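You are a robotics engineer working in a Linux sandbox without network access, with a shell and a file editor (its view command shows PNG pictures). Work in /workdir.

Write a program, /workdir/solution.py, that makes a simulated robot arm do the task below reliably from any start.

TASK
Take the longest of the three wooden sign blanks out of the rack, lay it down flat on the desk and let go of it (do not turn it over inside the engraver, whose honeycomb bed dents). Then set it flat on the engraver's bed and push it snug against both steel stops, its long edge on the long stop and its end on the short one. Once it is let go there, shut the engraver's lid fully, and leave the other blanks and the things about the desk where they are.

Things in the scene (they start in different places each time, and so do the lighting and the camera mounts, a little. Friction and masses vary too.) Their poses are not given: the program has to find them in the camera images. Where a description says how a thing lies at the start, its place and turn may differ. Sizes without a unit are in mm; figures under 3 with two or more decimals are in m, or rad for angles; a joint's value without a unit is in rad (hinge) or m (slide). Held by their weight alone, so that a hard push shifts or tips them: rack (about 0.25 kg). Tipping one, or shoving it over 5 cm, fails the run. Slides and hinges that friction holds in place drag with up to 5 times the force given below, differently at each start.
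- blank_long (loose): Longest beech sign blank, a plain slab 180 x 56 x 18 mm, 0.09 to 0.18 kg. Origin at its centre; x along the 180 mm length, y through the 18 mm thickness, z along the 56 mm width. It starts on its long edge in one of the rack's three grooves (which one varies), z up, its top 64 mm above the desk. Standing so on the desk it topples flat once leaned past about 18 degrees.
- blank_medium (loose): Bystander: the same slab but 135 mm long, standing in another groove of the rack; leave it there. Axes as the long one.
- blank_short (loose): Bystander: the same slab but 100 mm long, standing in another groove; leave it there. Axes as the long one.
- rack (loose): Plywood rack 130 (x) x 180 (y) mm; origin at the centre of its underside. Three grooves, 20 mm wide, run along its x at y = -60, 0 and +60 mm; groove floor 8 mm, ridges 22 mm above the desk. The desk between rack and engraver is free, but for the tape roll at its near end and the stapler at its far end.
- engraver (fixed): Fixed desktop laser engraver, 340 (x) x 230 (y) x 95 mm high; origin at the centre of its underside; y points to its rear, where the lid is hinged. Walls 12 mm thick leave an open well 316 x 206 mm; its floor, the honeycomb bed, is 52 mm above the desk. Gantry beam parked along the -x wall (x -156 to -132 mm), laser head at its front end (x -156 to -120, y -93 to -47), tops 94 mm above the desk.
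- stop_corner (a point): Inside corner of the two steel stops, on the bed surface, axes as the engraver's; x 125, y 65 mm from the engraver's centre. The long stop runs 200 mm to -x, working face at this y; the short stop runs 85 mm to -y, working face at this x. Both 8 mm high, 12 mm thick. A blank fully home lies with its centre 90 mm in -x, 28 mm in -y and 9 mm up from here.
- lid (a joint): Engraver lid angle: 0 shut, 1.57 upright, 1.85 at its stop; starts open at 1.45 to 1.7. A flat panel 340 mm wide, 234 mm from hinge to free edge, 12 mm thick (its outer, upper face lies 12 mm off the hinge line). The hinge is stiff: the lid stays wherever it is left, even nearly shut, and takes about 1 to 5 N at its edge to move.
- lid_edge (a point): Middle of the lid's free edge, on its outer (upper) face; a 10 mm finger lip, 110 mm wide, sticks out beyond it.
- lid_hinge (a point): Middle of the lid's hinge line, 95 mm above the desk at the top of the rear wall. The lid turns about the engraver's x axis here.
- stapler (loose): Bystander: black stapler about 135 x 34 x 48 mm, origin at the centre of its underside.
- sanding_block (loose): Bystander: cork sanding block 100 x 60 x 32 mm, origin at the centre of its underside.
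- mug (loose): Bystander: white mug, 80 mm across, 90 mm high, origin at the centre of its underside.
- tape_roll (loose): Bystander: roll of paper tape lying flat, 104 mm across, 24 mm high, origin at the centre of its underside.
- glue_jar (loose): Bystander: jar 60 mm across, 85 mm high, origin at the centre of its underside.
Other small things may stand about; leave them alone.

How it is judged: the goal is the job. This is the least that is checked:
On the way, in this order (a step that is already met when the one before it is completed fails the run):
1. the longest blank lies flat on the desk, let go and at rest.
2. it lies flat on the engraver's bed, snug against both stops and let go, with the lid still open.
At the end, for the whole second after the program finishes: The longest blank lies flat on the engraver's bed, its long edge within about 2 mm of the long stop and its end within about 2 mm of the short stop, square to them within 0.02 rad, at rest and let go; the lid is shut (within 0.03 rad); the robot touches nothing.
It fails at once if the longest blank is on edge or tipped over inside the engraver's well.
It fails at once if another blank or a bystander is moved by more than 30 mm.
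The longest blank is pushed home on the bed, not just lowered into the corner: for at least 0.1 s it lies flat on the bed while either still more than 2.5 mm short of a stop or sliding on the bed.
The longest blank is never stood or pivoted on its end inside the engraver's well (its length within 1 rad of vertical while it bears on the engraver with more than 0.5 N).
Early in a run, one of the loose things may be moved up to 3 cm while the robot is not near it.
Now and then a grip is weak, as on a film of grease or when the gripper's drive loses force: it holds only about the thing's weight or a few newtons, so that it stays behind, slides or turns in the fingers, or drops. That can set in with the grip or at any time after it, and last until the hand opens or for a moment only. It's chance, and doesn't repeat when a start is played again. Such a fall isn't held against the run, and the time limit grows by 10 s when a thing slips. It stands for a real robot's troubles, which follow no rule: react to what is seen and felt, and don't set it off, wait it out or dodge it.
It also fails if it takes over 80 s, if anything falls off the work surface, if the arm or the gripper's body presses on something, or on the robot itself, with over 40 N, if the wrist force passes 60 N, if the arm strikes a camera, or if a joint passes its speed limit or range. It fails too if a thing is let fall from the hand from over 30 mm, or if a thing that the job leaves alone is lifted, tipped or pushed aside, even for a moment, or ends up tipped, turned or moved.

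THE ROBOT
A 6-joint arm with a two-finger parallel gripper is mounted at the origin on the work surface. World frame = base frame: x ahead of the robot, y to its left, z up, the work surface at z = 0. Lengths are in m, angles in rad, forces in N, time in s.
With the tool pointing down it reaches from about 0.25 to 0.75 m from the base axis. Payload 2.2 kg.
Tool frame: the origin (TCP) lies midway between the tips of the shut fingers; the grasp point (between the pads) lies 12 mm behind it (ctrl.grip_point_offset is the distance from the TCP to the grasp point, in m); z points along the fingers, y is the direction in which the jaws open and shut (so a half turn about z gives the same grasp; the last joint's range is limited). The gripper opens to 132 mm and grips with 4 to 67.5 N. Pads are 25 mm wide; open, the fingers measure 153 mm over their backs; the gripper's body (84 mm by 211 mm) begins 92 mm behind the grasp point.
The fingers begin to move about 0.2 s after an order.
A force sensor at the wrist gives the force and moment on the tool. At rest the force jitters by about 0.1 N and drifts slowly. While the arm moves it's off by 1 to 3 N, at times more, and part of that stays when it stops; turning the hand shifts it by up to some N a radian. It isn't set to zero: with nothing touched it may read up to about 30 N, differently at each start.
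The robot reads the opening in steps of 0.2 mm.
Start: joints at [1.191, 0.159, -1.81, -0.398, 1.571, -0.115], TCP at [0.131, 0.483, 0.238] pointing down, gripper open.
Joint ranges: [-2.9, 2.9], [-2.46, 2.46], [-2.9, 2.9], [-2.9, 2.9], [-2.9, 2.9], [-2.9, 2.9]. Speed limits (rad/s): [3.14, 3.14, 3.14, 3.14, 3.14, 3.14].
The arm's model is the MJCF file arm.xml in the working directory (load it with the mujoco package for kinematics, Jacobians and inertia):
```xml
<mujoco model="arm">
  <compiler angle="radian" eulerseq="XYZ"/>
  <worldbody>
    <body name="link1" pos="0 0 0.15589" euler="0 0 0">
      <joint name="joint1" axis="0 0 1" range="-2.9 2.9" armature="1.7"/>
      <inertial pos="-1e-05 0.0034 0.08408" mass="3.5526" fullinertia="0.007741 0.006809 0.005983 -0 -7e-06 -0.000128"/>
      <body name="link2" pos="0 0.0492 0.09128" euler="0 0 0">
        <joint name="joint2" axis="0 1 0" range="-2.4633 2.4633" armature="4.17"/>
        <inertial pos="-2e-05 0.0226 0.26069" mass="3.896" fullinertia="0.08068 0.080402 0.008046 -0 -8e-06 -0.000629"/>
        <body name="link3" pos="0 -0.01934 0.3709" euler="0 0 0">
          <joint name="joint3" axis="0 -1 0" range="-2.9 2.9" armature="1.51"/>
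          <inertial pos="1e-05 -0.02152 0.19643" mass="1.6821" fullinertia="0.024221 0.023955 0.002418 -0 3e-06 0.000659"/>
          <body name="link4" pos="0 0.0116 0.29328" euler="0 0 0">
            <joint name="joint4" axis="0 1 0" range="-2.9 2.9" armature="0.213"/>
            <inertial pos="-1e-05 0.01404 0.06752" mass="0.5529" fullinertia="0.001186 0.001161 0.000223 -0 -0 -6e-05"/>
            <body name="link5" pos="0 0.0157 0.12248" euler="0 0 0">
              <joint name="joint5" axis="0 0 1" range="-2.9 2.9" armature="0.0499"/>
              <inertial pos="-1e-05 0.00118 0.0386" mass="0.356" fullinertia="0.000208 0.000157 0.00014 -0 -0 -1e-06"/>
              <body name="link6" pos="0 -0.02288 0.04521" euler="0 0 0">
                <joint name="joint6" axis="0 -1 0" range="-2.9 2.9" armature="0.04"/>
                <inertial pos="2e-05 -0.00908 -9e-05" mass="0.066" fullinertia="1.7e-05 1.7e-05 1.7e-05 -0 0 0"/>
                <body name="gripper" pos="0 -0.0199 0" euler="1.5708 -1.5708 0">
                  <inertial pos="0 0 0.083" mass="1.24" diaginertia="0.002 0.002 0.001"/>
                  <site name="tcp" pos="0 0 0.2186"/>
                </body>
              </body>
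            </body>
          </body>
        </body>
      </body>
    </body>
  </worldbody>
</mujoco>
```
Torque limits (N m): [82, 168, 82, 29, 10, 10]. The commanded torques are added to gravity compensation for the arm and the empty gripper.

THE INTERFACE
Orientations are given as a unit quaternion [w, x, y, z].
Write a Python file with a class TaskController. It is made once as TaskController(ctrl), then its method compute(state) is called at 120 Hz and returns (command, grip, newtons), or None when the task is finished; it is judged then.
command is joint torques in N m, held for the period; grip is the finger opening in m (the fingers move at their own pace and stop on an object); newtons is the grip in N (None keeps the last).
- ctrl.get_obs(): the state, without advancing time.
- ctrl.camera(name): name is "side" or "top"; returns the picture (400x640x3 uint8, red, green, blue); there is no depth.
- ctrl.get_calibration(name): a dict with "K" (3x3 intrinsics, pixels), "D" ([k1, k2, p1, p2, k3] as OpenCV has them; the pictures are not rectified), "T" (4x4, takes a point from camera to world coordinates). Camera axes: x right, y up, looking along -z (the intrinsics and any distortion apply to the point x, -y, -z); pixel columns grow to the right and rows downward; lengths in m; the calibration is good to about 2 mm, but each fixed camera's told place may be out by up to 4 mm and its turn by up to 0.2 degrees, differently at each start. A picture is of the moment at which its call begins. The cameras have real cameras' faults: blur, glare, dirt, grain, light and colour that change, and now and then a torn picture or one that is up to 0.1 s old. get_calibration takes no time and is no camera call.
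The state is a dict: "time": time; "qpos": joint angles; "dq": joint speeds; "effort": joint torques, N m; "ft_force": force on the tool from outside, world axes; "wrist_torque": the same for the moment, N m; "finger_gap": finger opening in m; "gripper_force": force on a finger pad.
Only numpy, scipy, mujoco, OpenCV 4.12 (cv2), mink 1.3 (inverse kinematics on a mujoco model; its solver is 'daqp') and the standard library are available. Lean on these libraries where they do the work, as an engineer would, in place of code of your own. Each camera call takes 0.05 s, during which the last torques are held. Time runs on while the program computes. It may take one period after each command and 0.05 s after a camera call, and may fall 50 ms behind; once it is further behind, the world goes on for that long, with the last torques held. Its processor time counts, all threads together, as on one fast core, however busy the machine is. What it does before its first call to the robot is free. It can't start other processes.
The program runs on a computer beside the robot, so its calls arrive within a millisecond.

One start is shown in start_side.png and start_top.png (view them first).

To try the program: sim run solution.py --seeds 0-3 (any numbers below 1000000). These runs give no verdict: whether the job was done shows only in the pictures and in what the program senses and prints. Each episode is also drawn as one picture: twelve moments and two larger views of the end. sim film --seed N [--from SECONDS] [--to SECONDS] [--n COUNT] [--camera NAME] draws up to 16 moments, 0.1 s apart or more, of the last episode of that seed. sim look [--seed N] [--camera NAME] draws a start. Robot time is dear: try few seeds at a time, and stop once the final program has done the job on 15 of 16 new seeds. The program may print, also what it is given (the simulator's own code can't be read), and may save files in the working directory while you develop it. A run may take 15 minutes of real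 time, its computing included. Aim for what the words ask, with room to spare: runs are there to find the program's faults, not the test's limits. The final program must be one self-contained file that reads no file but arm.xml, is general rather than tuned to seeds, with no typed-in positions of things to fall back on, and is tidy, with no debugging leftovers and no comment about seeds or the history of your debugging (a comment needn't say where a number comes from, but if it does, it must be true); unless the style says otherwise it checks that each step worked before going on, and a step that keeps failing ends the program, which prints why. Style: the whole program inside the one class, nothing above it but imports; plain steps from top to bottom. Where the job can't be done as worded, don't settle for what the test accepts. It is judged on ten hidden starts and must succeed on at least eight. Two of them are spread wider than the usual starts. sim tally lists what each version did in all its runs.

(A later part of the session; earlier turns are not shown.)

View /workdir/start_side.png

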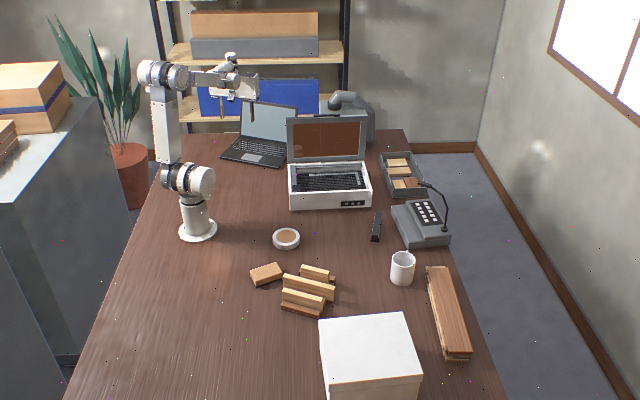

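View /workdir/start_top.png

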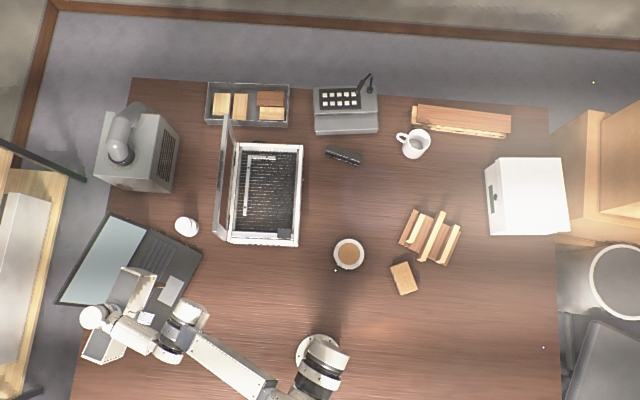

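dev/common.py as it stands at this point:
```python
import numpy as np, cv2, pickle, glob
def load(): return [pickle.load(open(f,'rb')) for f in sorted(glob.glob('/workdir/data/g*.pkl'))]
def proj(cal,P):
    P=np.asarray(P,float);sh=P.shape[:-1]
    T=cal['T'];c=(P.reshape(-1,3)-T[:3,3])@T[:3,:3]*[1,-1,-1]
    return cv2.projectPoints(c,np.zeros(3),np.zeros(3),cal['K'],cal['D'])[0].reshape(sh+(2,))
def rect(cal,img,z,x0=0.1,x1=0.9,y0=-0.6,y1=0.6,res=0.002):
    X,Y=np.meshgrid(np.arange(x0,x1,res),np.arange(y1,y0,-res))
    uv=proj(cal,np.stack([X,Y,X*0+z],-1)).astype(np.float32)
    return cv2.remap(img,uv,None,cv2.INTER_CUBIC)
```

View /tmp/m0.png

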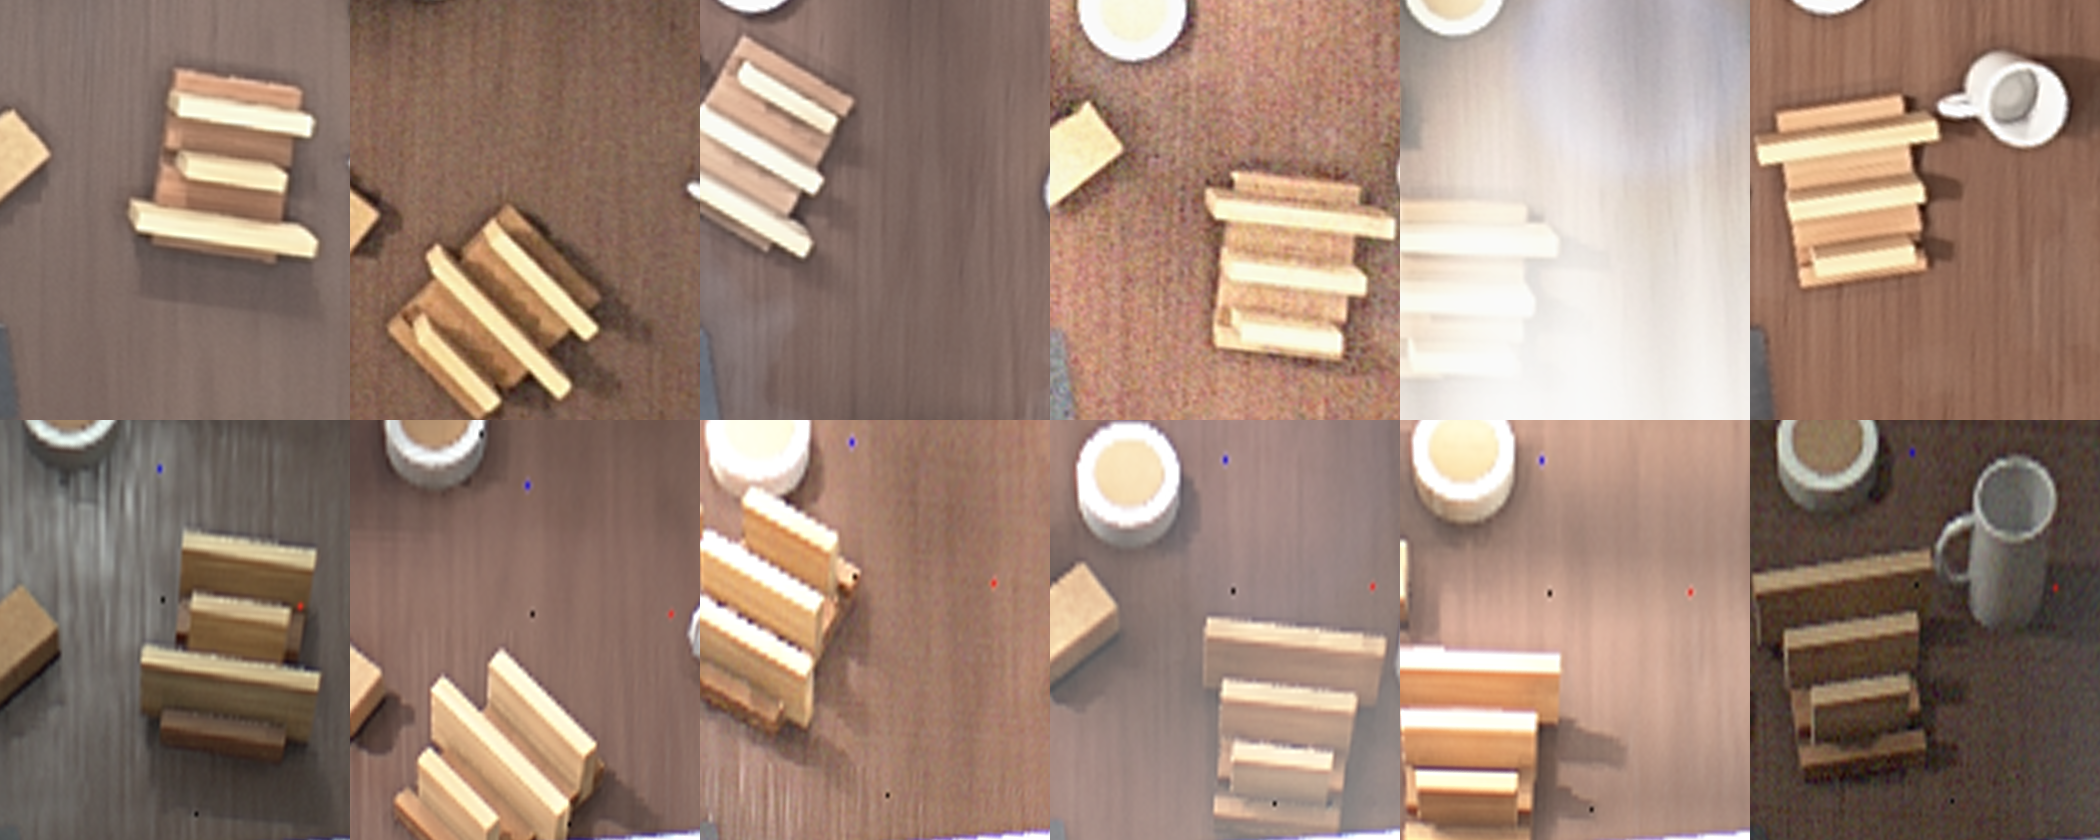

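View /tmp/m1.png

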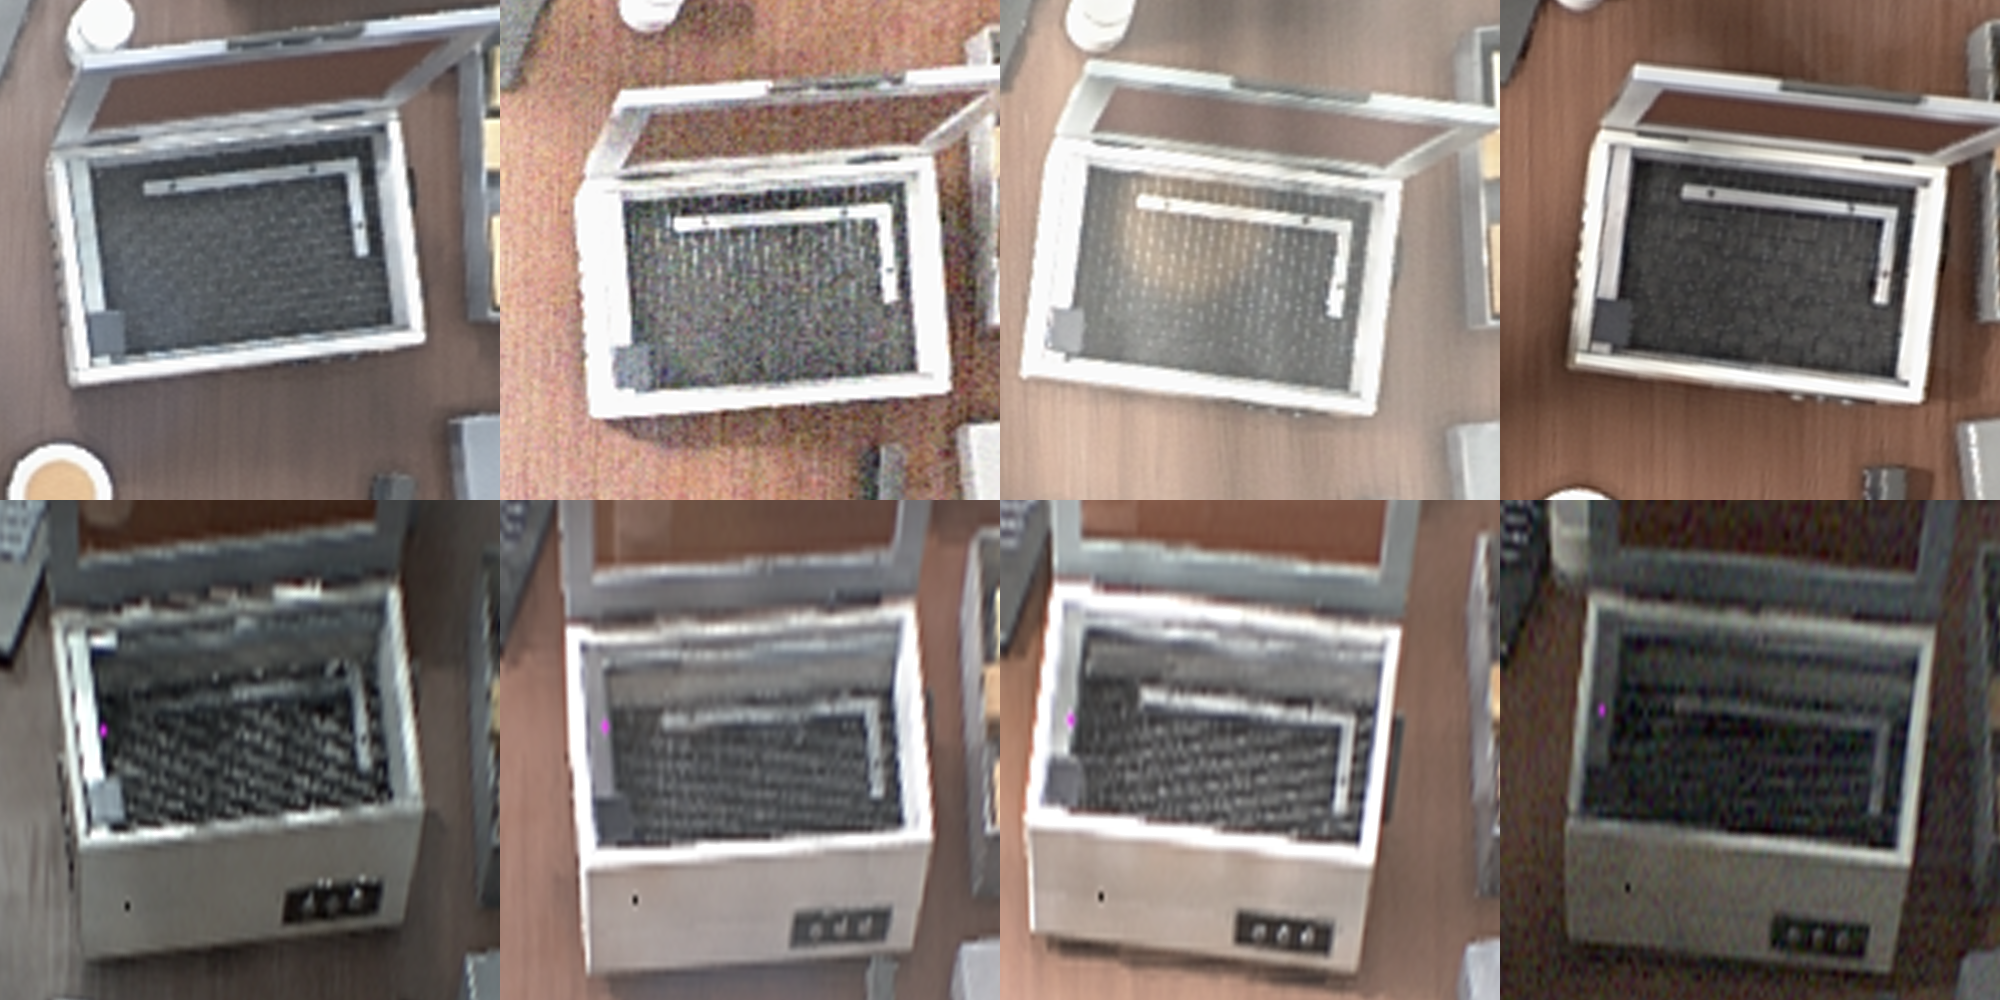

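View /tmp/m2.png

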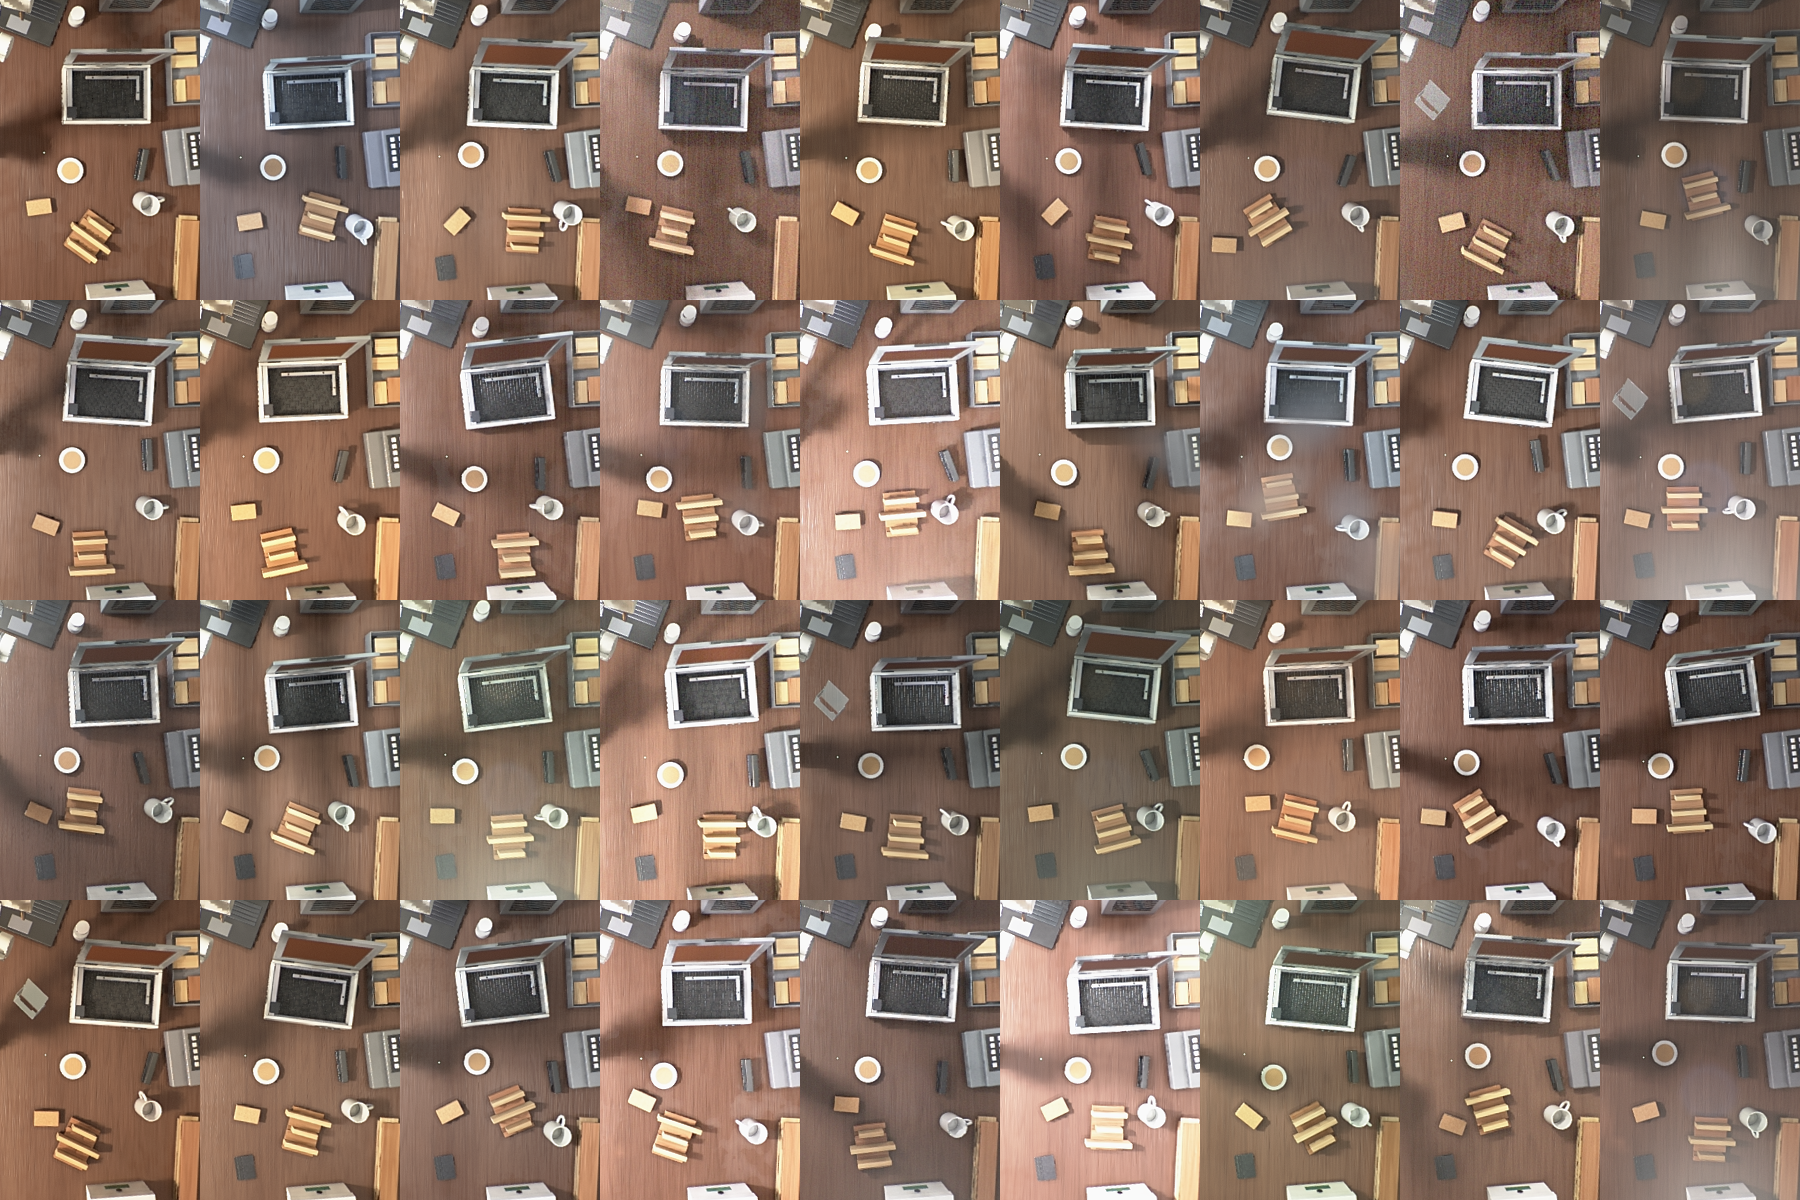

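```bash
cd /workdir/dev; cat > per.py <<'E'
import numpy as np, cv2
from itertools import permutations
from scipy.spatial.transform import Rotation
class P:
    LENGTH, WIDTH, THICK = 0.180, 0.056, 0.018
    RACK_TOP = 0.064
    def project(self, camera, points):
        cal = self.calibration[camera]
        local = (points - cal["T"][:3, 3]) @ cal["T"][:3, :3]
        x, y = -local[..., 0] / local[..., 2], local[..., 1] / local[..., 2]
        k1, k2, p1, p2, k3 = cal["D"]
        r2 = x * x + y * y
        radial = 1 + r2 * (k1 + r2 * (k2 + r2 * k3))
        u = x * radial + 2 * p1 * x * y + p2 * (r2 + 2 * x * x)
        v = y * radial + 2 * p2 * x * y + p1 * (r2 + 2 * y * y)
        K = cal["K"]
        return np.stack([K[0, 0] * u + K[0, 2], K[1, 1] * v + K[1, 2]], -1)

    @staticmethod
    def place(pose, points):
        c, s = np.cos(pose[2]), np.sin(pose[2])
        return np.asarray(points) @ np.array([[c, s], [-s, c]]) + pose[:2]

    @staticmethod
    def rectangle(length, width, x=0.0, y=0.0):
        return np.array([[-1, -1], [1, -1], [1, 1], [-1, 1]]) * [length / 2, width / 2] + [x, y]

    @staticmethod
    def circle(radius):
        a = np.linspace(0, 2 * np.pi, 32, endpoint=False)
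        return radius * np.c_[np.cos(a), np.sin(a)]

    def edge_map(self, camera, pose, height, half, step):
        axis = np.arange(-half, half + 1) * step
        xy = self.place(pose, np.stack(np.meshgrid(axis, axis), -1))
        pixels = self.project(camera, np.dstack([xy, np.full(xy.shape[:2], height)]))
        plan = cv2.remap(self.pictures[camera], pixels.astype(np.float32), None, cv2.INTER_LINEAR, borderMode=cv2.BORDER_REPLICATE)
        plan = cv2.GaussianBlur(plan, (0, 0), 0.0015 / step)
        gx, gy = cv2.Sobel(plan, -1, 1, 0), cv2.Sobel(plan, -1, 0, 1)
        size = cv2.magnitude(gx, gy)
        box = int(0.05 / step) | 1
        norm = cv2.magnitude(cv2.blur(size, (5, 5) if step < 0.002 else (3, 3)), cv2.blur(size, (box, box)) + 3000 * step)
        return -(cv2.Sobel(gx / norm, -1, 1, 0) + cv2.Sobel(gy / norm, -1, 0, 1)) / 8

    def match(self, camera, shape, pose, span, turns, step):
        reach = int(round(span / step))
        scores = np.zeros((len(turns), 2 * reach + 1, 2 * reach + 1), np.float32)
        outline = 0.0
        for height, sign, polygons in shape:
            half = int(max(np.linalg.norm(p, axis=1).max() for p in polygons) / step) + 2
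            edges = self.edge_map(camera, pose, height, half + reach, step)
            outline += sum(cv2.arcLength(np.float32(p), True) for p in polygons) / step
            for i, turn in enumerate(turns):
                n = 2 * half + 1
                mask = np.zeros((4 * n, 4 * n), np.uint8)
                corners = [np.int32(np.round(((self.place([0, 0, turn], p) / step + half) * 4 + 1.5) * 16)) for p in polygons]
                cv2.fillPoly(mask, corners, 255, shift=4)
                mask = cv2.resize(mask, (n, n), interpolation=cv2.INTER_AREA)
                scores[i] += sign * cv2.matchTemplate(edges, np.float32(mask) / 255, cv2.TM_CCORR)
        return scores / outline

    def peak(self, scores, pose, turns, step):
        i, row, col = np.unravel_index(scores.argmax(), scores.shape)
        offset = (np.array([col, row]) - scores.shape[1] // 2) * step
        return np.append(self.place(pose, offset), pose[2] + turns[i]), float(scores.max())

    def search(self, shape, pose, span, turns, step=0.004):
        top = self.match("top", shape, pose, span, turns, step)
        side = self.match("side", shape, pose, span, turns, step)
        slack = np.ones((int(0.012 / step) * 2 + 1,) * 2, np.uint8)
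        side = np.array([cv2.dilate(s, slack) for s in side])
        return self.peak(0.6 * top + 0.4 * side, pose, turns, step)

    def refine(self, camera, shape, pose, span=0.016, turn=0.06):
        turns = np.linspace(-turn, turn, 9) if turn else [0.0]
        return self.peak(self.match(camera, shape, pose, span, turns, 0.0015), pose, turns, 0.0015)

    def find_engraver(self):
        stops = np.array([[-75, 65], [125, 65], [125, -20], [137, -20], [137, 77], [-75, 77]]) / 1000
        shape = [(0.060, 1, [stops]), (0.095, 1, [self.rectangle(0.340, 0.230), self.rectangle(0.316, 0.206)])]
        pose, s = self.search(shape, np.array([0.5, 0, 0]), 0.45, np.arange(-0.8, 0.8, 0.05))
        return s, self.refine('top', shape[:1], pose), self.refine('side', shape, pose)

    def find_rack(self):
        bars = [self.rectangle(0.135, self.THICK, 0, y) for y in (-0.06, 0, 0.06)]
        shape = [(self.RACK_TOP, 1, bars)]
        pose, s = self.search(shape, np.array([0.45, 0, 0]), 0.5, np.arange(-np.pi / 2, np.pi / 2, 0.075))
        res = {}
        lengths = (0.18, 0.135, 0.1)
        table = np.zeros((3, 3)); where = {}
        for camera in ('top', 'side'):
            p, sc = self.refine(camera, shape, pose)
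            for g, y in enumerate((-0.06, 0, 0.06)):
                groove = np.append(self.place(p, [0, y]), p[2])
                for k, L in enumerate(lengths):
                    v = self.match(camera, [(self.RACK_TOP, 1, [self.rectangle(L, self.THICK)])], groove, 0.04, [0.0], 0.002)
                    mid = v.shape[1] // 2
                    v[:, :mid - 1] = v[:, mid + 2:] = -1
                    b, sb = self.peak(v, groove, [0.0], 0.002)
                    table[g, k] += sb * (L + self.THICK)
                    where[camera, g, k] = b, sb
            res[camera] = p, sc
        rank = sorted(((table[range(3), o].sum(), o) for o in permutations(range(3))), reverse=True)
        g = rank[0][1].index(0)
        margin = rank[0][0] - max(t for t, o in rank if o[g] != 0)
        return s, res, where['top', g, 0], where['side', g, 0], margin
E
cat > t1.py <<'E'
from common import *
from per import P
import time
cv2.setNumThreads(1)
np.set_printoptions(precision=3,suppress=True,linewidth=200)
D=load();out=[]
for i,d in enumerate(D):
    p=P();p.calibration={c:d[c+'_cal'] for c in('top','side')}
    p.pictures={c:np.float32(np.median(d[c],0)@[0.2,0.5,0.3]) for c in('top','side')}
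    t=time.time();s,(et,st),(es,ss)=p.find_engraver();t1=time.time()
    r,res,(bt,sbt),(bs,sbs),m=p.find_rack();t2=time.time()
    print(i,'E %.2f %.2f %.2f'%(s,st,ss),et,(es-et)*1000//1,'R %.2f %.2f %.2f m %.3f'%(r,sbt,sbs,m),bt,(bs-bt)*1000//1,'%.2f %.2f'%(t1-t,t2-t1))
    im=rect(d['top_cal'],d['top'][0],0.062,0.25,0.75,-0.5,0.4,res=0.0028)[...,::-1].copy()
    def dr(pose,poly):
        q=p.place(pose,poly);q=np.c_[q[:,0]-0.25,0.4-q[:,1]]/0.0028
        cv2.polylines(im,[np.int32(q*16)],True,(255,0,0),1,cv2.LINE_AA,4)
    dr(bt,p.rectangle(.18,.018));dr(et,p.rectangle(.18,.056,.035,.037))
    out.append(im)
cv2.imwrite('/tmp/m0.png',np.vstack([np.hstack(out[i*12:i*12+12]) for i in range(5)]))
E
python3 t1.py
```

View /tmp/m0.png

```text
0 E 0.74 1.08 0.84 [ 0.545  0.209 -0.12 ] [ -8.  -2. -15.] R 0.85 0.99 0.98 m 0.113 [ 0.408 -0.162  0.394] [-7. -2.  0.] 0.23 0.14
1 E 0.71 1.09 0.74 [0.529 0.25  0.115] [  3. -17.   0.] R 0.80 0.77 1.01 m 0.095 [ 0.526 -0.315 -0.146] [  4. -13. -16.] 0.21 0.14
2 E 0.82 1.05 0.94 [ 0.524  0.211 -0.1  ] [-3.  1.  0.] R 0.78 0.97 0.99 m 0.091 [ 0.451 -0.407 -0.791] [-2.  1. 15.] 0.21 0.14
3 E 0.78 1.04 0.90 [0.509 0.204 0.03 ] [  1. -11. -15.] R 0.88 0.98 1.03 m 0.094 [ 0.556 -0.419 -0.161] [ 0. -3. 15.] 0.21 0.14
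4 E 0.82 1.06 0.93 [ 0.552  0.219 -0.115] [-2.  1. 15.] R 0.77 0.94 1.01 m 0.122 [ 0.5   -0.422 -0.041] [3. 0. 0.] 0.21 0.14
5 E 0.70 1.06 0.74 [ 0.548  0.235 -0.05 ] [0. 1. 0.] R 0.82 0.94 0.97 m 0.096 [ 0.33  -0.285 -0.521] [0. 1. 0.] 0.21 0.14
6 E 0.74 1.05 0.84 [ 0.532  0.211 -0.035] [ 4. -2.  0.] R 0.77 0.99 0.89 m 0.079 [ 0.474 -0.254 -0.086] [  6.   2. -15.] 0.21 0.14
7 E 0.74 1.06 0.86 [0.523 0.243 0.065] [ -1. -13.  15.] R 0.85 0.98 0.99 m 0.092 [ 0.506 -0.449 -0.191] [-1. -5. 14.] 0.21 0.14
8 E 0.79 1.05 0.83 [0.537 0.231 0.   ] [-3. -2. 15.] R 0.86 1.00 0.98 m 0.094 [ 0.588 -0.252  0.139] [-4.  0. 15.] 0.21 0.14
9 E 0.62 1.01 0.85 [0.557 0.21  0.07 ] [-13.   3.   0.] R 0.80 0.94 1.00 m 0.105 [ 0.555 -0.298 -0.116] [-11.   1.  15.] 0.21 0.14
10 E 0.82 1.07 0.93 [ 0.557  0.204 -0.1  ] [-4. 10.  0.] R 0.84 0.95 1.02 m 0.096 [ 0.468 -0.375 -0.131] [ 0.  7. 14.] 0.21 0.14
11 E 0.65 1.06 0.73 [ 0.519  0.244 -0.085] [-11.  -4.   0.] R 0.80 0.87 1.01 m 0.106 [ 0.542 -0.391 -0.101] [-7. -2. 15.] 0.21 0.14
12 E 0.70 1.06 0.90 [ 0.505  0.22  -0.13 ] [ 4.  4. 15.] R 0.70 0.74 1.01 m 0.092 [ 0.364 -0.324 -0.041] [4. 4. 0.] 0.21 0.14
13 E 0.78 1.06 0.91 [ 0.555  0.239 -0.065] [-8. -3. 15.] R 0.84 0.98 1.01 m 0.108 [ 0.541 -0.286  0.169] [ -8.   0. -16.] 0.20 0.14
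14 E 0.76 1.05 0.89 [ 0.542  0.239 -0.115] [-1. -8.  0.] R 0.81 0.85 0.99 m 0.100 [ 0.586 -0.317  0.154] [-2. -5.  0.] 0.21 0.14
15 E 0.70 1.07 0.76 [ 0.533  0.212 -0.035] [-1. -3.  0.] R 0.76 0.81 1.02 m 0.103 [ 0.594 -0.382  0.169] [2. 1. 0.] 0.21 0.14
16 E 0.80 1.06 0.90 [0.537 0.212 0.05 ] [ -1. -13.   0.] R 0.82 1.00 0.98 m 0.114 [ 0.482 -0.224 -0.071] [  0.  -8. -15.] 0.21 0.14
17 E 0.77 1.07 0.86 [ 0.545  0.208 -0.035] [  2. -11.   0.] R 0.85 1.02 1.01 m 0.113 [ 0.44  -0.242  0.109] [ 3. -8.  0.] 0.21 0.15
18 E 0.65 1.02 0.86 [ 0.527  0.232 -0.1  ] [-1. 10.  0.] R 0.78 0.92 1.00 m 0.099 [ 0.517 -0.441  0.289] [ -1.   4. -16.] 0.22 0.15
19 E 0.78 1.07 0.90 [0.519 0.215 0.   ] [  0. -11.  15.] R 0.86 0.97 1.01 m 0.111 [ 0.464 -0.285 -0.131] [ 2. -4. 14.] 0.22 0.14
20 E 0.78 1.08 0.87 [ 0.552  0.231 -0.115] [ -8. -13.  15.] R 0.79 0.97 0.98 m 0.108 [ 0.398 -0.222  0.139] [-9. -9.  0.] 0.21 0.14
21 E 0.86 1.07 0.93 [ 0.528  0.245 -0.115] [-1. -6. 15.] R 0.84 1.00 1.02 m 0.106 [ 0.4   -0.352  0.049] [ -3.  -7. -15.] 0.22 0.14
22 E 0.74 1.09 0.76 [0.525 0.203 0.035] [-5.  1. 15.] R 0.85 1.00 1.00 m 0.109 [ 0.487 -0.305  0.214] [-3.  2. 15.] 0.21 0.14
23 E 0.78 1.07 0.88 [ 0.544  0.223 -0.1  ] [-11.  -2.   0.] R 0.82 0.96 1.00 m 0.105 [ 0.508 -0.343 -0.326] [-8. -1. 15.] 0.22 0.15
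24 E 0.65 1.06 0.62 [0.517 0.222 0.   ] [  3. -18.   0.] R 0.79 0.98 1.00 m 0.101 [ 0.463 -0.357 -0.626] [  2. -17.  15.] 0.22 0.15
25 E 0.73 1.03 0.73 [0.527 0.206 0.05 ] [ 3. -2. 15.] R 0.82 1.00 0.95 m 0.104 [ 0.602 -0.216 -0.266] [ 6. -2.  0.] 0.22 0.14
26 E 0.79 1.05 0.85 [ 0.546  0.207 -0.05 ] [-7. -3.  0.] R 0.80 0.94 0.97 m 0.089 [ 0.606 -0.27  -0.056] [-8. -1.  0.] 0.21 0.14
27 E 0.71 1.08 0.85 [ 0.508  0.195 -0.035] [6. 4. 0.] R 0.85 0.96 1.04 m 0.105 [ 0.384 -0.389 -0.236] [ 4.  3. 15.] 0.21 0.14
28 E 0.84 1.06 0.90 [ 0.505  0.22  -0.05 ] [  1.  -2. -15.] R 0.81 0.99 0.98 m 0.092 [ 0.467 -0.423 -0.311] [-1. -3.  0.] 0.21 0.14
29 E 0.76 1.06 0.87 [ 0.516  0.201 -0.05 ] [ 1. -5.  0.] R 0.81 0.95 1.01 m 0.103 [ 0.537 -0.368 -0.191] [ 1. -4.  0.] 0.21 0.14
30 E 0.76 1.07 0.82 [ 0.55   0.243 -0.115] [  0. -11.   0.] R 0.81 1.00 0.98 m 0.101 [ 0.372 -0.291  0.544] [ 1. -7.  0.] 0.21 0.14
31 E 0.74 1.05 0.71 [0.56  0.199 0.   ] [-15.  -7.   0.] R 0.76 0.98 0.82 m 0.074 [ 0.428 -0.444 -0.476] [-12.  -7.   0.] 0.21 0.14
32 E 0.84 1.08 0.92 [ 0.511  0.23  -0.05 ] [3. 1. 0.] R 0.85 0.98 0.99 m 0.105 [ 0.53  -0.246  0.244] [ 3. -1.  0.] 0.21 0.13
33 E 0.79 1.07 0.90 [ 0.53   0.223 -0.065] [-2. -6.  0.] R 0.85 1.01 0.99 m 0.114 [ 0.466 -0.485  0.064] [ 1. -3.  0.] 0.20 0.14
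34 E 0.74 1.08 0.79 [0.504 0.235 0.05 ] [  2.   0. -15.] R 0.83 0.99 1.01 m 0.106 [ 0.438 -0.48   0.214] [2. 3. 0.] 0.20 0.13
35 E 0.72 1.01 0.83 [0.524 0.22  0.115] [ -5. -13.   0.] R 0.76 0.95 1.03 m 0.110 [ 0.56  -0.374  0.064] [-5. -7. 15.] 0.20 0.14
36 E 0.77 1.06 0.94 [ 0.512  0.213 -0.03 ] [0. 4. 0.] R 0.84 0.97 0.99 m 0.096 [ 0.495 -0.216  0.109] [1. 6. 0.] 0.21 0.14
37 E 0.64 1.09 0.75 [0.545 0.227 0.05 ] [-8. -7.  0.] R 0.75 0.84 0.97 m 0.088 [ 0.509 -0.262  0.094] [-4. -2.  0.] 0.21 0.14
38 E 0.75 1.03 0.83 [0.532 0.208 0.035] [1. 7. 0.] R 0.73 0.91 0.95 m 0.106 [ 0.464 -0.484  0.079] [  0.   6. -15.] 0.21 0.14
39 E 0.81 1.07 0.91 [ 0.532  0.22  -0.05 ] [-1. -9.  0.] R 0.80 1.01 0.99 m 0.108 [ 0.434 -0.253  0.154] [-2. -4. 15.] 0.21 0.14
40 E 0.73 1.09 0.90 [ 0.536  0.225 -0.115] [17.  5.  0.] R 0.79 0.97 0.96 m 0.109 [ 0.569 -0.328 -0.536] [14.  4. 15.] 0.20 0.14
41 E 0.80 1.08 0.85 [0.553 0.238 0.085] [  2. -14.   0.] R 0.88 0.99 0.99 m 0.100 [ 0.436 -0.24  -0.011] [  5. -11.  30.] 0.20 0.14
42 E 0.74 1.06 0.78 [0.548 0.216 0.05 ] [-1.  4.  0.] R 0.79 0.96 0.99 m 0.095 [ 0.425 -0.312 -0.116] [ -1.   6. -15.] 0.21 0.14
43 E 0.75 1.01 0.79 [0.539 0.198 0.1  ] [  8. -13. -15.] R 0.86 1.01 1.02 m 0.116 [ 0.47  -0.375 -0.371] [  9.  -7. -16.] 0.21 0.14
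44 E 0.75 1.05 0.87 [0.514 0.207 0.13 ] [ -4. -13.   0.] R 0.84 0.98 1.00 m 0.101 [ 0.541 -0.357  0.064] [-2. -8.  0.] 0.21 0.14
45 E 0.63 1.08 0.64 [0.54  0.217 0.085] [-12.   4.   0.] R 0.76 0.83 0.88 m 0.085 [ 0.589 -0.296 -0.011] [-11.   4.  15.] 0.22 0.15
46 E 0.79 1.03 0.82 [0.555 0.198 0.035] [-2.  1.  0.] R 0.84 0.97 1.01 m 0.110 [ 0.52  -0.416 -0.086] [-3.  3.  0.] 0.22 0.15
47 E 0.81 1.08 0.83 [ 0.551  0.239 -0.1  ] [-7. -6.  0.] R 0.84 0.99 0.99 m 0.106 [ 0.569 -0.382  0.259] [-5. -5.  0.] 0.22 0.15
48 E 0.84 1.08 0.90 [0.529 0.22  0.05 ] [-7.  7.  0.] R 0.85 0.99 0.99 m 0.088 [ 0.478 -0.341 -0.236] [-5.  7.  0.] 0.22 0.15
49 E 0.70 0.97 0.85 [0.524 0.224 0.02 ] [ 4.  1. 15.] R 0.71 0.69 1.00 m 0.087 [ 0.447 -0.32   0.544] [ 3.  1. 15.] 0.22 0.14
50 E 0.73 1.06 0.86 [0.543 0.231 0.13 ] [  1.  -5. -15.] R 0.81 1.00 1.02 m 0.112 [ 0.457 -0.309  0.064] [3. 0. 0.] 0.21 0.14
51 E 0.72 1.07 0.77 [ 0.558  0.215 -0.08 ] [-8. -5.  0.] R 0.79 0.98 0.91 m 0.091 [ 0.41  -0.386 -0.461] [-4. -5. 30.] 0.22 0.15
52 E 0.74 1.05 0.87 [ 0.537  0.22  -0.135] [7. 1. 0.] R 0.83 0.98 0.98 m 0.089 [ 0.533 -0.275 -0.266] [7. 3. 0.] 0.22 0.15
53 E 0.78 1.05 0.86 [0.501 0.227 0.115] [5. 2. 0.] R 0.83 0.92 0.99 m 0.098 [ 0.551 -0.251  0.364] [4. 1. 0.] 0.22 0.15
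54 E 0.69 1.07 0.94 [0.519 0.219 0.015] [-2. -2.  0.] R 0.77 0.89 1.02 m 0.079 [ 0.416 -0.299 -0.326] [-3.  2.  0.] 0.22 0.16
55 E 0.74 1.01 0.86 [ 0.543  0.239 -0.065] [4. 2. 0.] R 0.79 1.00 1.02 m 0.121 [ 0.39  -0.395  0.109] [ 5.  0. 15.] 0.24 0.16
56 E 0.67 0.98 0.88 [0.548 0.192 0.05 ] [-1.  2. 15.] R 0.73 0.73 0.97 m 0.072 [ 0.537 -0.378 -0.056] [-2.  2.  0.] 0.23 0.15
57 E 0.79 1.04 0.90 [ 0.543  0.205 -0.1  ] [-2. -2. 15.] R 0.77 0.85 1.02 m 0.106 [ 0.563 -0.321  0.469] [ 0. -2. 15.] 0.23 0.15
58 E 0.68 1.06 0.86 [ 0.522  0.237 -0.08 ] [-1. -5.  0.] R 0.78 0.83 0.96 m 0.101 [ 0.451 -0.188  0.274] [ -3.  -1. -15.] 0.22 0.15
59 E 0.83 1.08 0.91 [ 0.538  0.233 -0.035] [1. 2. 0.] R 0.86 0.98 1.00 m 0.101 [ 0.55  -0.367 -0.056] [-1.  4. 15.] 0.23 0.15
```

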